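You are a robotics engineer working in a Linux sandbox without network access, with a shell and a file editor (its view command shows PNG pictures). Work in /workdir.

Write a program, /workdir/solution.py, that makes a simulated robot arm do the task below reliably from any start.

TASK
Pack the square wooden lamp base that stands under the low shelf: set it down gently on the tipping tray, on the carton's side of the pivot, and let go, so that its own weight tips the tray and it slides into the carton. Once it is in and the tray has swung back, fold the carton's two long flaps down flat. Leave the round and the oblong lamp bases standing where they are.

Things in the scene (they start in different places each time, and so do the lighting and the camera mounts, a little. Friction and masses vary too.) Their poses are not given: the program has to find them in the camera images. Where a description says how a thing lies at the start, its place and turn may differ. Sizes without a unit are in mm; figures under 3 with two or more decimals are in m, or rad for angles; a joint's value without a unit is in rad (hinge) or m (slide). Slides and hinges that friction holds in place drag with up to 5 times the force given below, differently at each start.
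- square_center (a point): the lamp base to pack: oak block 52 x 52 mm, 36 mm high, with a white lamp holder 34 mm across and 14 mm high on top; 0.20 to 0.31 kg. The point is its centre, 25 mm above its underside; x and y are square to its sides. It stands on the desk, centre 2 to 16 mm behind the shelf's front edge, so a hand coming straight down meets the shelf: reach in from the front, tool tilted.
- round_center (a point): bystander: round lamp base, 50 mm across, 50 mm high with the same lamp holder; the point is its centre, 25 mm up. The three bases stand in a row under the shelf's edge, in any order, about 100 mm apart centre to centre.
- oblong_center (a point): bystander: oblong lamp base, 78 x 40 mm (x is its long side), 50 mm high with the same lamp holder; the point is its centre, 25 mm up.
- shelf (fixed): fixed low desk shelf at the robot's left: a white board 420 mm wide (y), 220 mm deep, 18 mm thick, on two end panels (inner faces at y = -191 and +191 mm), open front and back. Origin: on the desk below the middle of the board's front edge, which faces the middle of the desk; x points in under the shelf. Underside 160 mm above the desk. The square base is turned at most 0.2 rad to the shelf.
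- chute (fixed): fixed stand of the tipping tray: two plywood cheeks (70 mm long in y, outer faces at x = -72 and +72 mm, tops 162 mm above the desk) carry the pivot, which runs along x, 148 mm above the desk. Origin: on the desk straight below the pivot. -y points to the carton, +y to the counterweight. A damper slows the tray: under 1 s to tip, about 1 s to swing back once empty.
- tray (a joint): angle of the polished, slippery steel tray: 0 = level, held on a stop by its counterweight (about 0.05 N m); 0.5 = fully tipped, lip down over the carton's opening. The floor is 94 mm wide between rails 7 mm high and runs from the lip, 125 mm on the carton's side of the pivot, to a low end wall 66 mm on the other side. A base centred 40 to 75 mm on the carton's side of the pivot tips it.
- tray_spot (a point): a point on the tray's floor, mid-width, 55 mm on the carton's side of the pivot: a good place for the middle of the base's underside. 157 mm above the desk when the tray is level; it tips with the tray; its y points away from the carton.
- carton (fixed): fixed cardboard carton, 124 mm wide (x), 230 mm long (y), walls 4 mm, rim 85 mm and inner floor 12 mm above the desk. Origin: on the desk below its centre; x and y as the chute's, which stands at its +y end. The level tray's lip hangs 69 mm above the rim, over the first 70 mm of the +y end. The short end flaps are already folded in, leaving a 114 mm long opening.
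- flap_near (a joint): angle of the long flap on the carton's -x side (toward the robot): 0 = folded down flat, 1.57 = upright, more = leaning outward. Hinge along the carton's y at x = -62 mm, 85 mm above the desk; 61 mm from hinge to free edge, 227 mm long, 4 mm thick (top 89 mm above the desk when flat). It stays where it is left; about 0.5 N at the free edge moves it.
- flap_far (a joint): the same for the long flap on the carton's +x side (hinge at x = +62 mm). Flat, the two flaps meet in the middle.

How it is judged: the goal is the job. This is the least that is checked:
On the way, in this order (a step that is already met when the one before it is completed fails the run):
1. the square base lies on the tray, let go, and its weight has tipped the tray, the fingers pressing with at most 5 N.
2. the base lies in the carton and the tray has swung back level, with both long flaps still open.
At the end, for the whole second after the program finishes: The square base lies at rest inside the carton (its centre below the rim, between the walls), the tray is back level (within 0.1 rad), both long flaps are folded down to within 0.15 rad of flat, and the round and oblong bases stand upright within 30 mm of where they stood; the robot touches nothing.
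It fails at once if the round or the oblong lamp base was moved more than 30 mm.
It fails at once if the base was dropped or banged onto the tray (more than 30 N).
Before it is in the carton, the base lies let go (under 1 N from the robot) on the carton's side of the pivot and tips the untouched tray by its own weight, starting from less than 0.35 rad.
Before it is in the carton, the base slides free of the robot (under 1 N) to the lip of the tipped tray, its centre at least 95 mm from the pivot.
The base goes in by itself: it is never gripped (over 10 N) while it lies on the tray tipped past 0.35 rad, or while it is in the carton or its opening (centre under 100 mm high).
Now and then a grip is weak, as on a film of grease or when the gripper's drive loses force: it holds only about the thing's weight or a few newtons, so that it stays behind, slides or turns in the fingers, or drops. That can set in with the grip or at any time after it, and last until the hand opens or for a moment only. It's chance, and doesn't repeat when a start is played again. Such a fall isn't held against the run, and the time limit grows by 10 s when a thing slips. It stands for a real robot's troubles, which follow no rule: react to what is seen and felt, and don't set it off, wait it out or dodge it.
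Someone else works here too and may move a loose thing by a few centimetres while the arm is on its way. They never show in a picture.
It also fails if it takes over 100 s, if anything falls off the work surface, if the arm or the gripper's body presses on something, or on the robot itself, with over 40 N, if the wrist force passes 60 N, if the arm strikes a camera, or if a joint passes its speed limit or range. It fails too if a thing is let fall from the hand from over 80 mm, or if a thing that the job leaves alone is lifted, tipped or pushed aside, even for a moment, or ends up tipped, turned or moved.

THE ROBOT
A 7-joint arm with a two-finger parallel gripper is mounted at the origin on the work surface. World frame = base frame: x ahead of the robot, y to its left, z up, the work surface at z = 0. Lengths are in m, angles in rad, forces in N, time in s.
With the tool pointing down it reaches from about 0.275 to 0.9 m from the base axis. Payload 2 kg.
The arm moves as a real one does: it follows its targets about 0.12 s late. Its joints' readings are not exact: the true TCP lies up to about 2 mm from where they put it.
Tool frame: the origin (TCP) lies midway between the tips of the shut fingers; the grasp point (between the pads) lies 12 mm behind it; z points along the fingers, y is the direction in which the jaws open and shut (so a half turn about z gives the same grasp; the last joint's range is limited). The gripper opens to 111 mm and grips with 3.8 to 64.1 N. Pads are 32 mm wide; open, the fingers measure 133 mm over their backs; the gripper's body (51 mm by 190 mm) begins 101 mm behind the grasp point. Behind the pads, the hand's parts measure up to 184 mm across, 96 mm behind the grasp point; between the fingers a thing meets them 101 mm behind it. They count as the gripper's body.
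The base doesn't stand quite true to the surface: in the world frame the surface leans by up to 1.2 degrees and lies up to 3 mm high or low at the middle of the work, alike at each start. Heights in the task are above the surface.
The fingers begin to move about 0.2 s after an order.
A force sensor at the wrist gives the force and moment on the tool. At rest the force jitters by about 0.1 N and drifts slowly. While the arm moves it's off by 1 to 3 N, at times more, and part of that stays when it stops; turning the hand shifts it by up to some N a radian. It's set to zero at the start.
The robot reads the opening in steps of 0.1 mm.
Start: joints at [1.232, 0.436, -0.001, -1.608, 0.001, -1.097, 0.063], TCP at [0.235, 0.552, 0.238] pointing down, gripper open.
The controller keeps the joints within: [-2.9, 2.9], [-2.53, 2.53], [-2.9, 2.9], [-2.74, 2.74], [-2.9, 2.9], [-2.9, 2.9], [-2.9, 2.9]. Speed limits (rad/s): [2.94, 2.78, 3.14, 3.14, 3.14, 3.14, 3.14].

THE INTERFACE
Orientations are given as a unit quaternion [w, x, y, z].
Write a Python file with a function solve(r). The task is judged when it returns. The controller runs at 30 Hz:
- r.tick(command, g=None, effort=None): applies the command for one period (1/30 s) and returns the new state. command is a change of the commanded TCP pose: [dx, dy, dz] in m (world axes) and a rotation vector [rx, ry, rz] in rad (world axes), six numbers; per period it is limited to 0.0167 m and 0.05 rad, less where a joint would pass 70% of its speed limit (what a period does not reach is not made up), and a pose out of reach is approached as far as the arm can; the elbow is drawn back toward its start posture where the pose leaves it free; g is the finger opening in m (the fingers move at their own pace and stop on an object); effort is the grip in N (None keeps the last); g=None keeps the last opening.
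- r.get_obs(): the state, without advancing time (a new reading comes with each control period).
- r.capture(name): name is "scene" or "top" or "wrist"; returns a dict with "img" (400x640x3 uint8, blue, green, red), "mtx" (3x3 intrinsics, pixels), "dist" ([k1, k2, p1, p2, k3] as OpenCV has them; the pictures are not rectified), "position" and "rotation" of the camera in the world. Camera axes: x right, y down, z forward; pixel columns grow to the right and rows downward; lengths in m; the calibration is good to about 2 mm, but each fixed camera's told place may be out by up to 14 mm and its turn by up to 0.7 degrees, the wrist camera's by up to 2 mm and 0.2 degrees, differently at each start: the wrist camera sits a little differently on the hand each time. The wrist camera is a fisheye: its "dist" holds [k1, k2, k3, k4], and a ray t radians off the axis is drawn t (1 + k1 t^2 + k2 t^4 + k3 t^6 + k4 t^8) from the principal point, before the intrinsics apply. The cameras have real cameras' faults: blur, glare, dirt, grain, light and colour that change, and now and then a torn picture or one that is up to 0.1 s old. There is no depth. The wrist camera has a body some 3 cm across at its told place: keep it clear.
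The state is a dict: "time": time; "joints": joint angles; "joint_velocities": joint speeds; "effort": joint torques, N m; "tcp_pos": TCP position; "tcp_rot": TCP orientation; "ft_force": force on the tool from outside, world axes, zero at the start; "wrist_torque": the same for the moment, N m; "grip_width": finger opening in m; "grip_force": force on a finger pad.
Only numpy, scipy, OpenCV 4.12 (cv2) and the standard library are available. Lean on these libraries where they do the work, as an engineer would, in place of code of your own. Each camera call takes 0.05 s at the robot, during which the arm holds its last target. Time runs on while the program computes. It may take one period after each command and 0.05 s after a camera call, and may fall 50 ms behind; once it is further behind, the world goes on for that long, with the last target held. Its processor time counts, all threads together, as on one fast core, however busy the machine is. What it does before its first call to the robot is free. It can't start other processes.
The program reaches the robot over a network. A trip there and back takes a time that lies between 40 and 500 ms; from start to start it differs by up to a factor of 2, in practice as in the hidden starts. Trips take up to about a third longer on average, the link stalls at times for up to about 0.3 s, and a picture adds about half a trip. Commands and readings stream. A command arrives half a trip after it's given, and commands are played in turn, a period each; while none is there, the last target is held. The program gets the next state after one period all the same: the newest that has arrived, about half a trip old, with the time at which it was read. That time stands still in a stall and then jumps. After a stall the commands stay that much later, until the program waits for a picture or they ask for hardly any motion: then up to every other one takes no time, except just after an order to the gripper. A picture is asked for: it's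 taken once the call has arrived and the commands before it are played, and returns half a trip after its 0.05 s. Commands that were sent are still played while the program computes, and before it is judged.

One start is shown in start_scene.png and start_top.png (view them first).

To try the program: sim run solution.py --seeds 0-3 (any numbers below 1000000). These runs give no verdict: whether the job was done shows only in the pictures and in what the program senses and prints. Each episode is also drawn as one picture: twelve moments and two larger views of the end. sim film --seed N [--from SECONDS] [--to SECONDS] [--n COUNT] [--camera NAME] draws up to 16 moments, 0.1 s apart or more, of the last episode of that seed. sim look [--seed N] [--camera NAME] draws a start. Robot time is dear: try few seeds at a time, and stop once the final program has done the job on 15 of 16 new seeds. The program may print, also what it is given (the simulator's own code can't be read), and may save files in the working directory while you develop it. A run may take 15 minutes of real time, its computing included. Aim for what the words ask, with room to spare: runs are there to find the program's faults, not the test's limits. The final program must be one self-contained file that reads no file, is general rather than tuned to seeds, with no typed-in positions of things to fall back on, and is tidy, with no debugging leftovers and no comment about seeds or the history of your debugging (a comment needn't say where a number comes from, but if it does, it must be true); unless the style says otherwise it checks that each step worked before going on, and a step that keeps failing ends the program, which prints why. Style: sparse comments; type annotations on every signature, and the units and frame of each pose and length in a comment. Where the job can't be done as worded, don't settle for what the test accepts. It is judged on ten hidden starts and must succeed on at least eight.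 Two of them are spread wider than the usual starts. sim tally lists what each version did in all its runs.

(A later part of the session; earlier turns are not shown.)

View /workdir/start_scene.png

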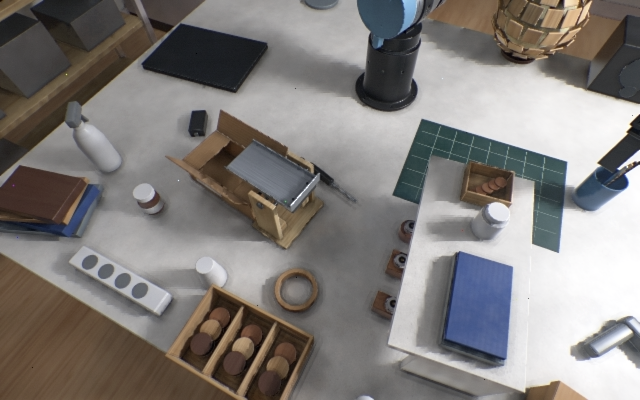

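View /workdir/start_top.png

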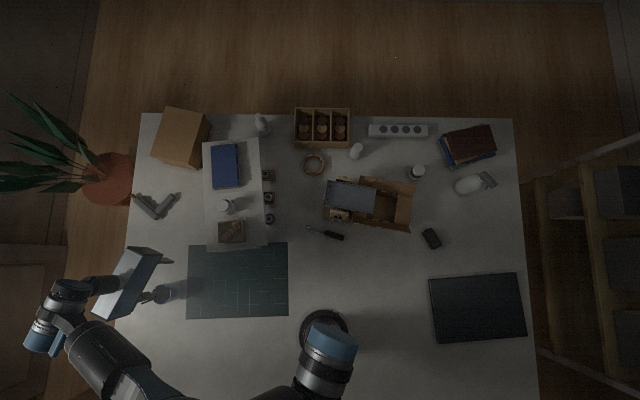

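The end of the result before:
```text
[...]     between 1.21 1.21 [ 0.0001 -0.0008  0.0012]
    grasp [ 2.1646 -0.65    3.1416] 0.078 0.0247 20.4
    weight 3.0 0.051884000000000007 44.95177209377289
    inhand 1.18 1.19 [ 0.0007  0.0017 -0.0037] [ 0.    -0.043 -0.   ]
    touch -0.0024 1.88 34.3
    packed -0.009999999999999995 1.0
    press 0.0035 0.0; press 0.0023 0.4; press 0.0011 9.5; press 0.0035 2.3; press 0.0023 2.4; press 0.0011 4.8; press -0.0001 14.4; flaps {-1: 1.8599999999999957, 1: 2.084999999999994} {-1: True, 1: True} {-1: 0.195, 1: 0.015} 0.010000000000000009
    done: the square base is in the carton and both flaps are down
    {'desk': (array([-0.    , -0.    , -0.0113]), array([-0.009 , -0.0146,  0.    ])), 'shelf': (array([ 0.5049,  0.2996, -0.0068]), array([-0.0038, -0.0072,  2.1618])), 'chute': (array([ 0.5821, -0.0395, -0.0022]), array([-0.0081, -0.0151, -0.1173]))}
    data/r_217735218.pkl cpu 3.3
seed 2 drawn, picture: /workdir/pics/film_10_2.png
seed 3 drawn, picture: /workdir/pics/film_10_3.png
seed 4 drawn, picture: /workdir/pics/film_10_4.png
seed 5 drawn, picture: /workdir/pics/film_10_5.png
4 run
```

```bash
cd /workdir; cat > dev/t4.py <<'E'
from dbg import *
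sys.path.insert(0,'/workdir')
import solution as V
A=[];B=[]
for f in sorted(glob.glob('data/r_217735*')):
    P,L,d=pickle.load(open(f,'rb'))
    J=np.array([o['joints'] for _,_,o in L]);print(J.min(0),J.max(0),[round(c['obs']['time'],1) for c in P])
    A.append(draw(V,mk(V,P[4]),[],(260,90,120,160),4));B.append(draw(V,mk(V,P[-3]),[],(260,90,120,160),4))
cv2.imwrite('a.png',np.vstack([np.hstack(A),np.hstack(B)]))
E
python3 dev/t4.py; sim film --seed 4 --from 32 --to 41 --n 12 --camera wrist
```

View /workdir/a.png

```text
[-0.6347  0.0849 -0.296  -1.9833 -0.3636 -1.3132 -2.4301] [ 1.2324  0.7439  0.2641 -1.3281  0.6215 -0.7277  0.0653] [4.0, 5.8, 8.0, 9.7, 12.4, 15.3, 17.7, 20.4, 26.5, 39.0, 55.5, 57.1]
[-0.7156  0.0845 -0.296  -2.1201 -0.3792 -1.5275 -2.2855] [ 1.2325  1.0242  0.4802 -1.1774  0.722  -0.6554  0.0653] [3.9, 6.0, 8.2, 10.1, 12.9, 16.1, 18.7, 21.6, 28.4, 41.1, 55.9, 57.7]
[-0.751   0.0848 -0.2962 -2.1478 -0.4056 -1.3015 -2.3237] [ 1.2325  0.8779  0.3637 -1.4778  0.6268 -0.6448  0.0652] [4.0, 6.0, 8.4, 10.2, 12.9, 16.1, 18.7, 21.6, 28.2, 39.8, 57.3, 59.0]
[-0.6071  0.0849 -0.2962 -2.1293 -0.3702 -1.3363 -2.4493] [ 1.2324  0.694   0.2106 -1.2977  0.7267 -0.6513  0.0653] [3.9, 5.8, 8.2, 9.9, 12.6, 15.7, 18.1, 20.9, 27.2, 38.8, 57.0, 58.8]
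picture: /workdir/pics/part_0_4.png
```

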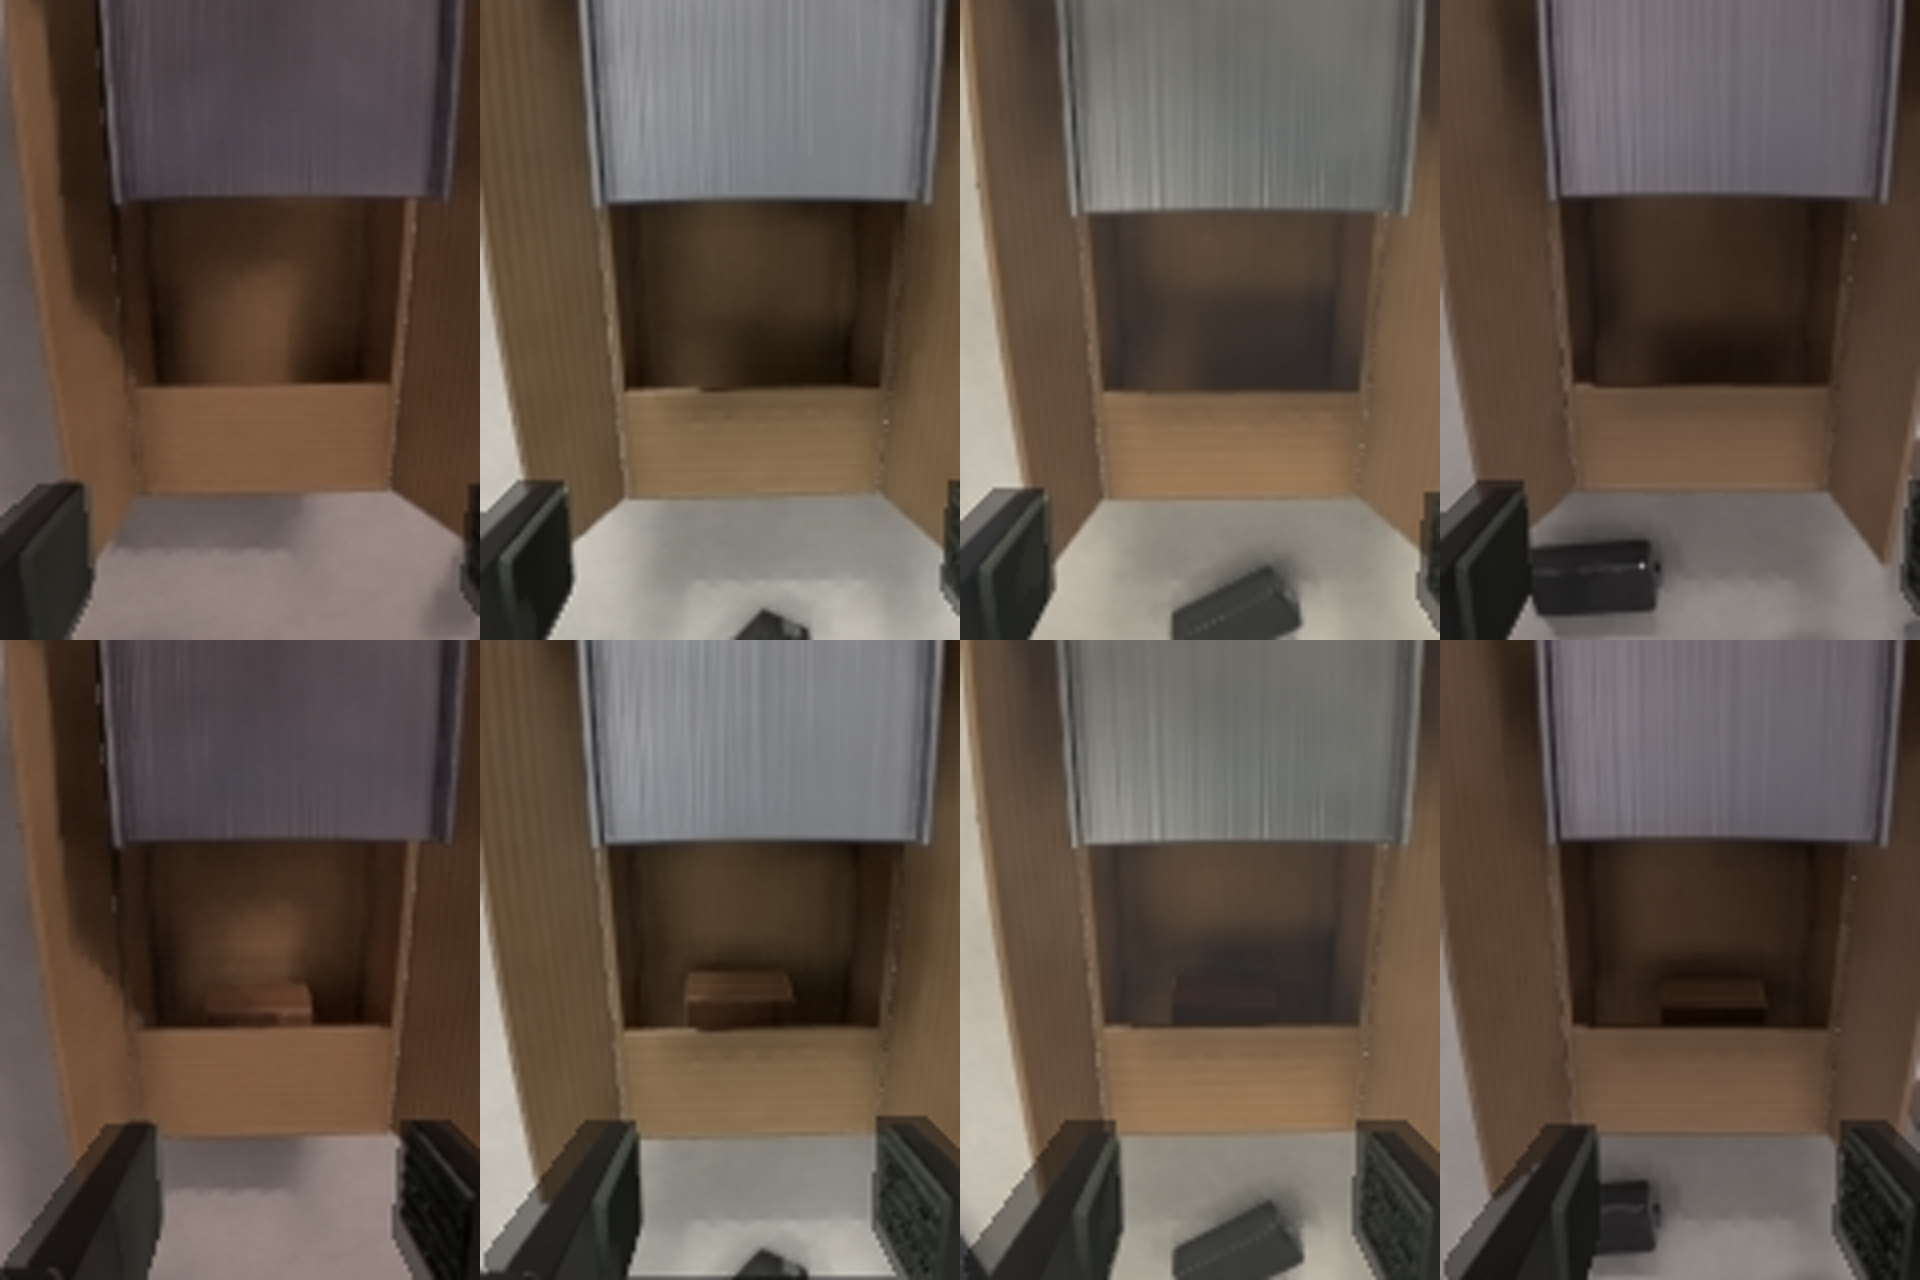

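```bash
cd /workdir; cat > dev/ed.py <<'E'
s=open('/workdir/solution.py').read()
def rep(a,b):
    global s
    assert s.count(a)==1,(s.count(a),a)
    s=s.replace(a,b)
def between(a,b,new):
    global s
    i=s.index(a); j=s.index(b,i) if b else len(s)
    s=s[:i]+new+s[j:]
def save(): open('/workdir/solution.py','w').write(s)
E
PYTHONPATH=dev python3 - <<'E'
from ed import *
between("def carton_change(","# ---------------------------------------------------------------- planning",'''def carton_change(before: View, after: View, chute: Pose) -> float:
    """How much the carton's inside differs, in log brightness, between two pictures from one place."""
    x, y = np.meshgrid(np.arange(-0.04, 0.04, 0.001), np.arange(-0.052, 0.012, 0.001) + CARTON_Y)
    opening = chute.at(np.c_[x.ravel(), y.ravel(), np.full(x.size, RIM)]).reshape(*x.shape, 3)
    change = sample(after.tones, after.project(opening)) - sample(before.tones, before.project(opening))
    detail = cv2.GaussianBlur(change, (0, 0), 2.5) - cv2.GaussianBlur(change, (0, 0), 20)
    return float(np.percentile(np.linalg.norm(detail, axis=2), 95))


''')
between("    def packed(","    def search(",'''    def packed(self) -> bool:
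        """Whether the base is seen in the carton, once the tray has swung back."""
        chute, seen = self.cell.chute, []
        self.arm.wait(0.8)
        for _ in range(5):
            view = self.view_inside()
            print('packed', round(tray_angle([view], chute), 2), round(carton_change(self.empty_carton, view, chute), 3))  #DBG
            if tray_angle([view], chute) < 0.08:
                seen.append(carton_change(self.empty_carton, view, chute) > 0.05)
                if len(seen) == 2:
                    return all(seen)
            else:
                self.arm.wait(0.8)
        raise Failure("the tray stays tipped")

''')
rep('''    def search(self) -> None:
        """Finds the square base again, around where it was last known to be."""''','''    def search(self) -> bool:
        """Looks for the square base outside the carton, around where it was last known to be."""''')
rep('''                self.base, self.fallen = pose, True
                return
            rise = arm.target
        raise Failure("the square base is neither in the carton nor anywhere in sight")
''','''                self.base, self.fallen = pose, True
                return True
            rise = arm.target
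        return False
''')
between("    def pack(self)","    def fold(",'''    def pack(self) -> None:
        for _ in range(5):
            delivered = False
            try:
                grasp = self.approach()
                held = self.grip(grasp)
                if held is None:
                    print("trying again: the grip did not hold")
                    continue
                self.set_down(self.carry(grasp, held))
                delivered = True
            except Lost as loss:
                print(f"trying again: {loss}")
            x, y, z = self.cell.chute.local(self.base.p)
            if abs(x) < 0.08 and y < 0.03 and z > RIM and self.packed():
                return
            if not self.search():
                if not delivered:
                    raise Failure("the square base is nowhere to be seen")
                print("the base is out of sight; it left the tray and isn't on the desk, so it is in the carton")
                return
        raise Failure("the square base could not be got into the carton")

''')
rep('''    def grip(self, grasp: Grasp) -> Pose:
        """Closes, lifts a little and feels for the weight. Returns the base's pose in the tool frame."""''','''    def grip(self, grasp: Grasp) -> Pose | None:
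        """Closes, lifts a little and feels for the weight. Returns the base's pose in the tool frame, if it is held."""''')
rep('''        raise Slipped("the grip did not hold")''','''        return None''')
rep('''The square base is not, or no longer, in the hand.''','''The square base is no longer where it was known to be.''')
rep("np.arange(0.0035, -0.005, -0.0012)","np.arange(0.0035, -0.005, -0.0011)")
rep("if pressure > 5:","if pressure > 6:")
import ed
ed.s=ed.s.replace("Slipped","Lost")
save()
E
cat > dev/t5.py <<'E'
from dbg import *
sys.path.insert(0,'/workdir')
import solution as V
for f in sorted(glob.glob('data/r_217735*')):
    P,L,d=pickle.load(open(f,'rb'));ch=V.Pose(d['chute'][0],Rot.from_rotvec(d['chute'][1]))
    print(V.carton_change(mk(V,P[4]),mk(V,P[-3]),ch), [ch.local(c['position'])for c in (P[4],P[-3])], [ch.local(c['obs']['tcp_pos'])for c in (P[4],P[-3])])
E
python3 dev/t5.py; sim run dev/rec.py --seeds 6-11 | cut -c1-260 | grep -v desk
```

```text
0.20468023419380188 [array([-0.0096, -0.0792,  0.3733]), array([-0.0094, -0.0783,  0.3716])] [array([-0.0006, -0.2124,  0.2118]), array([-0.0006, -0.2116,  0.2102])]
0.20573730766773224 [array([-0.0095, -0.0787,  0.3732]), array([-0.0092, -0.078 ,  0.3731])] [array([-0.0002, -0.2116,  0.2116]), array([-0.0002, -0.211 ,  0.2102])]
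0.11802064627408981 [array([-0.0089, -0.0757,  0.3724]), array([-0.0092, -0.0778,  0.3735])] [array([-0.0003, -0.2114,  0.2114]), array([-0.0004, -0.2108,  0.2109])]
0.23858904838562012 [array([-0.0096, -0.0791,  0.3731]), array([-0.0094, -0.0779,  0.372 ])] [array([-0.0009, -0.2118,  0.2113]), array([-0.0007, -0.2113,  0.2105])]
seed 6: ran (62.24 s, 2.39 s of it while the program computed)
  peaks (forces smoothed over 0.04 s; joint_speed as a share of its limit): {'wrist_N': 11.93, 'joint_speed': 0.4}
  printed:
    row [0.83, 0.88, 0.77] [array([0.0112, 0.0005]), array([ 0.0007, -0.1   ]), array([0.0113, 0.1036])] 0.368
    row [1.06, 0.82, 0.7] [array([ 0.0102, -0.0027]), array([-0.001 , -0.1035]), array([0.0113, 0.1036])] 0.375
    row [0.88, 0.93, 0.76] [array([ 0.0103, -0.0025]), array([ 0.0008, -0.1033]), array([0.0107, 0.1004])] 0.401
    between 1.3 1.31 [ 0.0004  0.001  -0.0009]
    grasp [ 1.9721 -0.55    3.1416] 0.078 0.0267 20.4
    weight 2.76 0.051884000000000007 44.96872365474701
    inhand 1.1 1.16 [0.0023 0.0012 0.004 ] [0.     0.0434 0.    ]
    touch 0.0001 2.07 33.6
    packed -0.03 0.215
    packed -0.02 0.209
    press 0.0035 1.2; press 0.0024 0.6; press 0.0013 1.2; press 0.0002 1.2; press -0.0009 0.9; press -0.002 10.2; press 0.0035 1.8; press 0.0024 2.2; press 0.0013 2.5; press 0.0002 3.5; press -0.0009 12.3; flaps {-1: 1.9799999999999949, 1: 1.9199999999999953} 
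    done: the square base is in the carton and both flaps are down
    data/r_217836686.pkl cpu 3.4
seed 7: ran (74.88 s, 4.54 s of it while the program computed)
  peaks (forces smoothed over 0.04 s; joint_speed as a share of its limit): {'wrist_N': 15.36, 'joint_speed': 0.47}
  printed:
    row [0.8, 0.83, 0.86] [array([0.0049, 0.1019]), array([ 0.0064, -0.1031]), array([0.0063, 0.0062])] 0.295
    row [0.92, 0.79, 0.92] [array([0.0072, 0.0991]), array([ 0.009 , -0.1055]), array([0.0083, 0.0028])] 0.378
    row [1.12, 0.98, 1.12] [array([0.0067, 0.0999]), array([ 0.0083, -0.1062]), array([0.0085, 0.0034])] 0.325
    between 0.18 0.61 [0.0038 0.023  0.0006]
    row [1.13, 0.99, 1.14] [array([0.0067, 0.0999]), array([ 0.0081, -0.1057]), array([0.0091, 0.0033])] 0.325
    row [1.12, 0.99, 1.12] [array([0.0067, 0.0999]), array([ 0.0083, -0.1056]), array([0.0089, 0.0033])] 0.325
    between 0.19 0.61 [ 0.0036  0.0231 -0.0014]
    row [1.13, 0.97, 1.13] [array([0.0068, 0.0997]), array([ 0.0083, -0.106 ]), array([0.0091, 0.0036])] 0.328
    row [1.13, 1.01, 1.13] [array([0.0067, 0.0998]), array([ 0.0084, -0.1053]), array([0.0089, 0.0032])] 0.327
    between 0.22 0.6 [0.0024 0.0233 0.0027]
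    row [1.12, 1.0, 1.13] [array([0.0069, 0.0995]), array([ 0.0083, -0.1061]), array([0.0091, 0.0033])] 0.338
    row [1.13, 0.99, 1.15] [array([0.0068, 0.0997]), array([ 0.0083, -0.1063]), array([0.0089, 0.0036])] 0.33
    between 0.25 0.59 [-0.0011 -0.0284  0.0006]
    grasp [ 1.9005 -0.4     3.1416] 0.078 0.0103 41.0
    weight 2.5 0.051884000000000007 44.969335198402405
    inhand 1.29 1.29 [0.0016 0.0006 0.002 ] [-0.      0.0117  0.    ]
    touch 0.0021 1.62 53.8
    packed -0.04 0.138
    packed -0.04 0.129
    press 0.0035 12.8; press 0.0035 11.6; flaps {-1: 2.1299999999999937, 1: 1.964999999999995} {-1: True, 1: True} {-1: 0.0, 1: 0.09} 6.938893903907228e-18
    done: the square base is in the carton and both flaps are down
    data/r_217846380.pkl cpu 5.6
seed 8: ran (65.53 s, 2.15 s of it while the program computed)
  peaks (forces smoothed over 0.04 s; joint_speed as a share of its limit): {'wrist_N': 21.11, 'joint_speed': 0.44}
  printed:
    row [1.0, 0.99, 1.08] [array([0.0101, 0.0991]), array([ 0.0027, -0.1024]), array([0.006 , 0.0015])] 0.078
    row [1.15, 0.98, 0.7] [array([0.01  , 0.0975]), array([ 0.0029, -0.1039]), array([0.006 , 0.0015])] 0.081
    row [1.26, 1.0, 1.05] [array([0.0105, 0.0985]), array([ 0.0032, -0.1036]), array([0.0074, 0.0005])] 0.078
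    between 1.34 1.34 [-0.0001  0.0007 -0.001 ]
    grasp [ 1.6489 -0.6     3.1416] 0.078 0.0251 21.2
    weight 2.67 0.051884000000000007 44.94534730911255
    inhand 1.13 1.22 [ 0.0046  0.0003 -0.    ] [0.     0.1039 0.    ]
    touch -0.0007 1.84 35.0
    packed -0.04 0.188
    packed -0.04 0.189
    press 0.0035 -1.1; press 0.0024 -1.0; press 0.0013 -0.7; press 0.0002 -0.6; press -0.0009 4.2; press -0.002 18.5; press 0.0035 0.8; press 0.0024 1.3; press 0.0013 1.4; press 0.0002 1.4; press -0.0009 5.3; press -0.002 15.4; flaps {-1: 1.7399999999999964, 1
    done: the square base is in the carton and both flaps are down
    data/r_217838100.pkl cpu 3.3
seed 9: ran (63.83 s, 2.33 s of it while the program computed)
  peaks (forces smoothed over 0.04 s; joint_speed as a share of its limit): {'wrist_N': 13.48, 'joint_speed': 0.4}
  printed:
    row [0.61, 0.65, 0.83] [array([ 0.0145, -0.0934]), array([0.0046, 0.0021]), array([0.0139, 0.1031])] 0.589
    row [1.05, 0.75, 0.95] [array([ 0.013 , -0.0976]), array([ 0.0083, -0.0025]), array([0.0136, 0.099 ])] 0.603
    row [0.81, 0.98, 0.75] [array([ 0.0132, -0.0963]), array([ 0.0035, -0.0003]), array([0.0134, 0.0988])] 0.608
    between 1.01 1.02 [ 0.0009 -0.0004 -0.0015]
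    grasp [ 2.1789 -0.75    3.1416] 0.078 0.025 21.9
    weight 2.26 0.051775 44.998494386672974
    inhand 0.96 1.0 [ 0.      0.0019 -0.0025] [ 0.     -0.0522 -0.    ]
    touch 0.0013 1.54 35.9
    packed -0.04 0.15
    packed -0.04 0.172
    press 0.0035 0.2; press 0.0024 1.1; press 0.0013 1.2; press 0.0002 3.3; press -0.0009 12.7; press 0.0035 1.3; press 0.0024 1.6; press 0.0013 2.1; press 0.0002 6.7; flaps {-1: 1.7699999999999962, 1: 2.0249999999999946} {-1: True, 1: True} {-1: 0.0, 1: 0.03}
    done: the square base is in the carton and both flaps are down
    data/r_217836058.pkl cpu 3.4
seed 10: ran (59.77 s, 2.27 s of it while the program computed)
  peaks (forces smoothed over 0.04 s; joint_speed as a share of its limit): {'wrist_N': 12.5, 'joint_speed': 0.4}
  printed:
    row [0.97, 0.85, 1.01] [array([0.0096, 0.1053]), array([ 0.0024, -0.0931]), array([0.0001, 0.0052])] 0.41
    row [1.08, 0.9, 0.7] [array([0.0098, 0.1028]), array([ 0.0025, -0.0958]), array([0.0001, 0.0052])] 0.456
    row [1.23, 1.01, 1.0] [array([0.0101, 0.1036]), array([ 0.0023, -0.0968]), array([0.0009, 0.0026])] 0.424
    between 1.28 1.28 [ 0.0009  0.0009 -0.0033]
    grasp [ 1.9951 -0.55    3.1416] 0.078 0.0262 20.5
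    weight 3.15 0.051884000000000007 44.98392641544342
    inhand 1.19 1.32 [ 0.0027 -0.0007  0.001 ] [ 0.      0.0549 -0.    ]
    touch -0.0015 1.04 32.3
    packed -0.01 0.188
    packed -0.01 0.176
    press 0.0035 -0.5; press 0.0024 0.4; press 0.0013 0.6; press 0.0002 4.9; press -0.0009 12.0; press 0.0035 0.8; press 0.0024 1.2; press 0.0013 1.0; press 0.0002 4.3; press -0.0009 12.0; flaps {-1: 1.8749999999999956, 1: 2.1749999999999936} {-1: True, 1: Tru
    done: the square base is in the carton and both flaps are down
    data/r_217874079.pkl cpu 4.0
seed 11: ran (97.84 s, 6.19 s of it while the program computed)
  peaks (forces smoothed over 0.04 s; joint_speed as a share of its limit): {'wrist_N': 20.28, 'joint_speed': 0.52}
  printed:
    row [1.01, 0.86, 0.89] [array([0.0097, 0.0009]), array([ 0.006 , -0.0996]), array([0.0004, 0.1033])] 0.084
    row [0.99, 0.7, 0.92] [array([ 0.0102, -0.0014]), array([ 0.006 , -0.0996]), array([0.0012, 0.1015])] 0.155
    row [1.23, 0.87, 1.07] [array([ 0.0107, -0.0003]), array([ 0.0071, -0.1011]), array([0.002 , 0.1028])] 0.074
    between 0.45 0.7 [-0.0004 -0.024   0.0009]
    row [1.29, 0.86, 1.05] [array([ 0.0102, -0.0003]), array([ 0.0068, -0.1004]), array([0.0018, 0.1033])] 0.073
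    row [1.27, 0.9, 1.06] [array([ 0.0106, -0.0003]), array([ 0.0066, -0.1004]), array([0.0017, 0.1032])] 0.072
    between 0.45 0.72 [-0.0004 -0.0239  0.0023]
    row [1.3, 0.87, 1.07] [array([ 0.0104, -0.0004]), array([ 0.0064, -0.1005]), array([0.0017, 0.1032])] 0.069
    row [1.31, 0.86, 1.09] [array([ 0.0105, -0.0002]), array([ 0.0065, -0.1005]), array([0.0016, 0.1029])] 0.067
    between 0.45 0.67 [ 0.0002 -0.0239  0.0015]
    row [1.29, 0.85, 1.06] [array([ 0.0104, -0.0003]), array([ 0.0065, -0.1008]), array([0.0015, 0.1031])] 0.067
    row [1.3, 0.87, 1.07] [array([ 0.0105, -0.0003]), array([ 0.0068, -0.1006]), array([0.0015, 0.103 ])] 0.063
    between 1.06 1.07 [-0.0001  0.0005 -0.0038]
    grasp [ 1.6343 -0.5     3.1416] 0.078 0.0275 38.6
    weight 0.4 0.051993000000000004 6.265140250325203
    trying again: the grip did not hold
    row [1.04, 0.7, 0.73] [array([ 0.0096, -0.003 ]), array([ 0.0068, -0.1006]), array([0.0009, 0.1015])] 0.063
    row [1.21, 0.89, 1.05] [array([ 0.01  , -0.0018]), array([ 0.0066, -0.1008]), array([0.0019, 0.1027])] 0.079
    between 0.53 0.53 [ 0.0002  0.0003 -0.0026]
    grasp [ 1.6502 -0.45    3.1416] 0.078 0.0232 49.6
    weight 1.11 0.051993000000000004 9.806771725416183
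    trying again: the base fell from the hand
    fallen [0.4841 0.232  0.01  ] [-0.0103 -0.0678  0.0809] 0.88 57.7
    between 1.14 1.14 [-0.0002 -0.0001 -0.0006]
    grasp [ 1.5659 -0.5     3.1416] 0.078 0.0258 64.8
    weight 2.69 0.051884000000000007 44.90973472595215
    inhand 1.12 1.01 [-0.0012  0.002  -0.0006] [ 0.     -0.0758  0.    ]
    touch 0.0004 1.74 77.5
    packed -0.04 0.081
    packed -0.04 0.083
    press 0.0035 19.0; press 0.0035 12.9; flaps {-1: 2.2049999999999934, 1: 1.9949999999999948} {-1: True, 1: True} {-1: 0.21, 1: 0.045} 0.010000000000000009
    done: the square base is in the carton and both flaps are down
    data/r_217917183.pkl cpu 8.7
seed 6 drawn, picture: /workdir/pics/film_16_6.png
seed 7 drawn, picture: /workdir/pics/film_16_7.png
seed 8 drawn, picture: /workdir/pics/film_16_8.png
seed 9 drawn, picture: /workdir/pics/film_16_9.png
seed 10 drawn, picture: /workdir/pics/film_16_10.png
seed 11 drawn, picture: /workdir/pics/film_16_11.png
6 run
```

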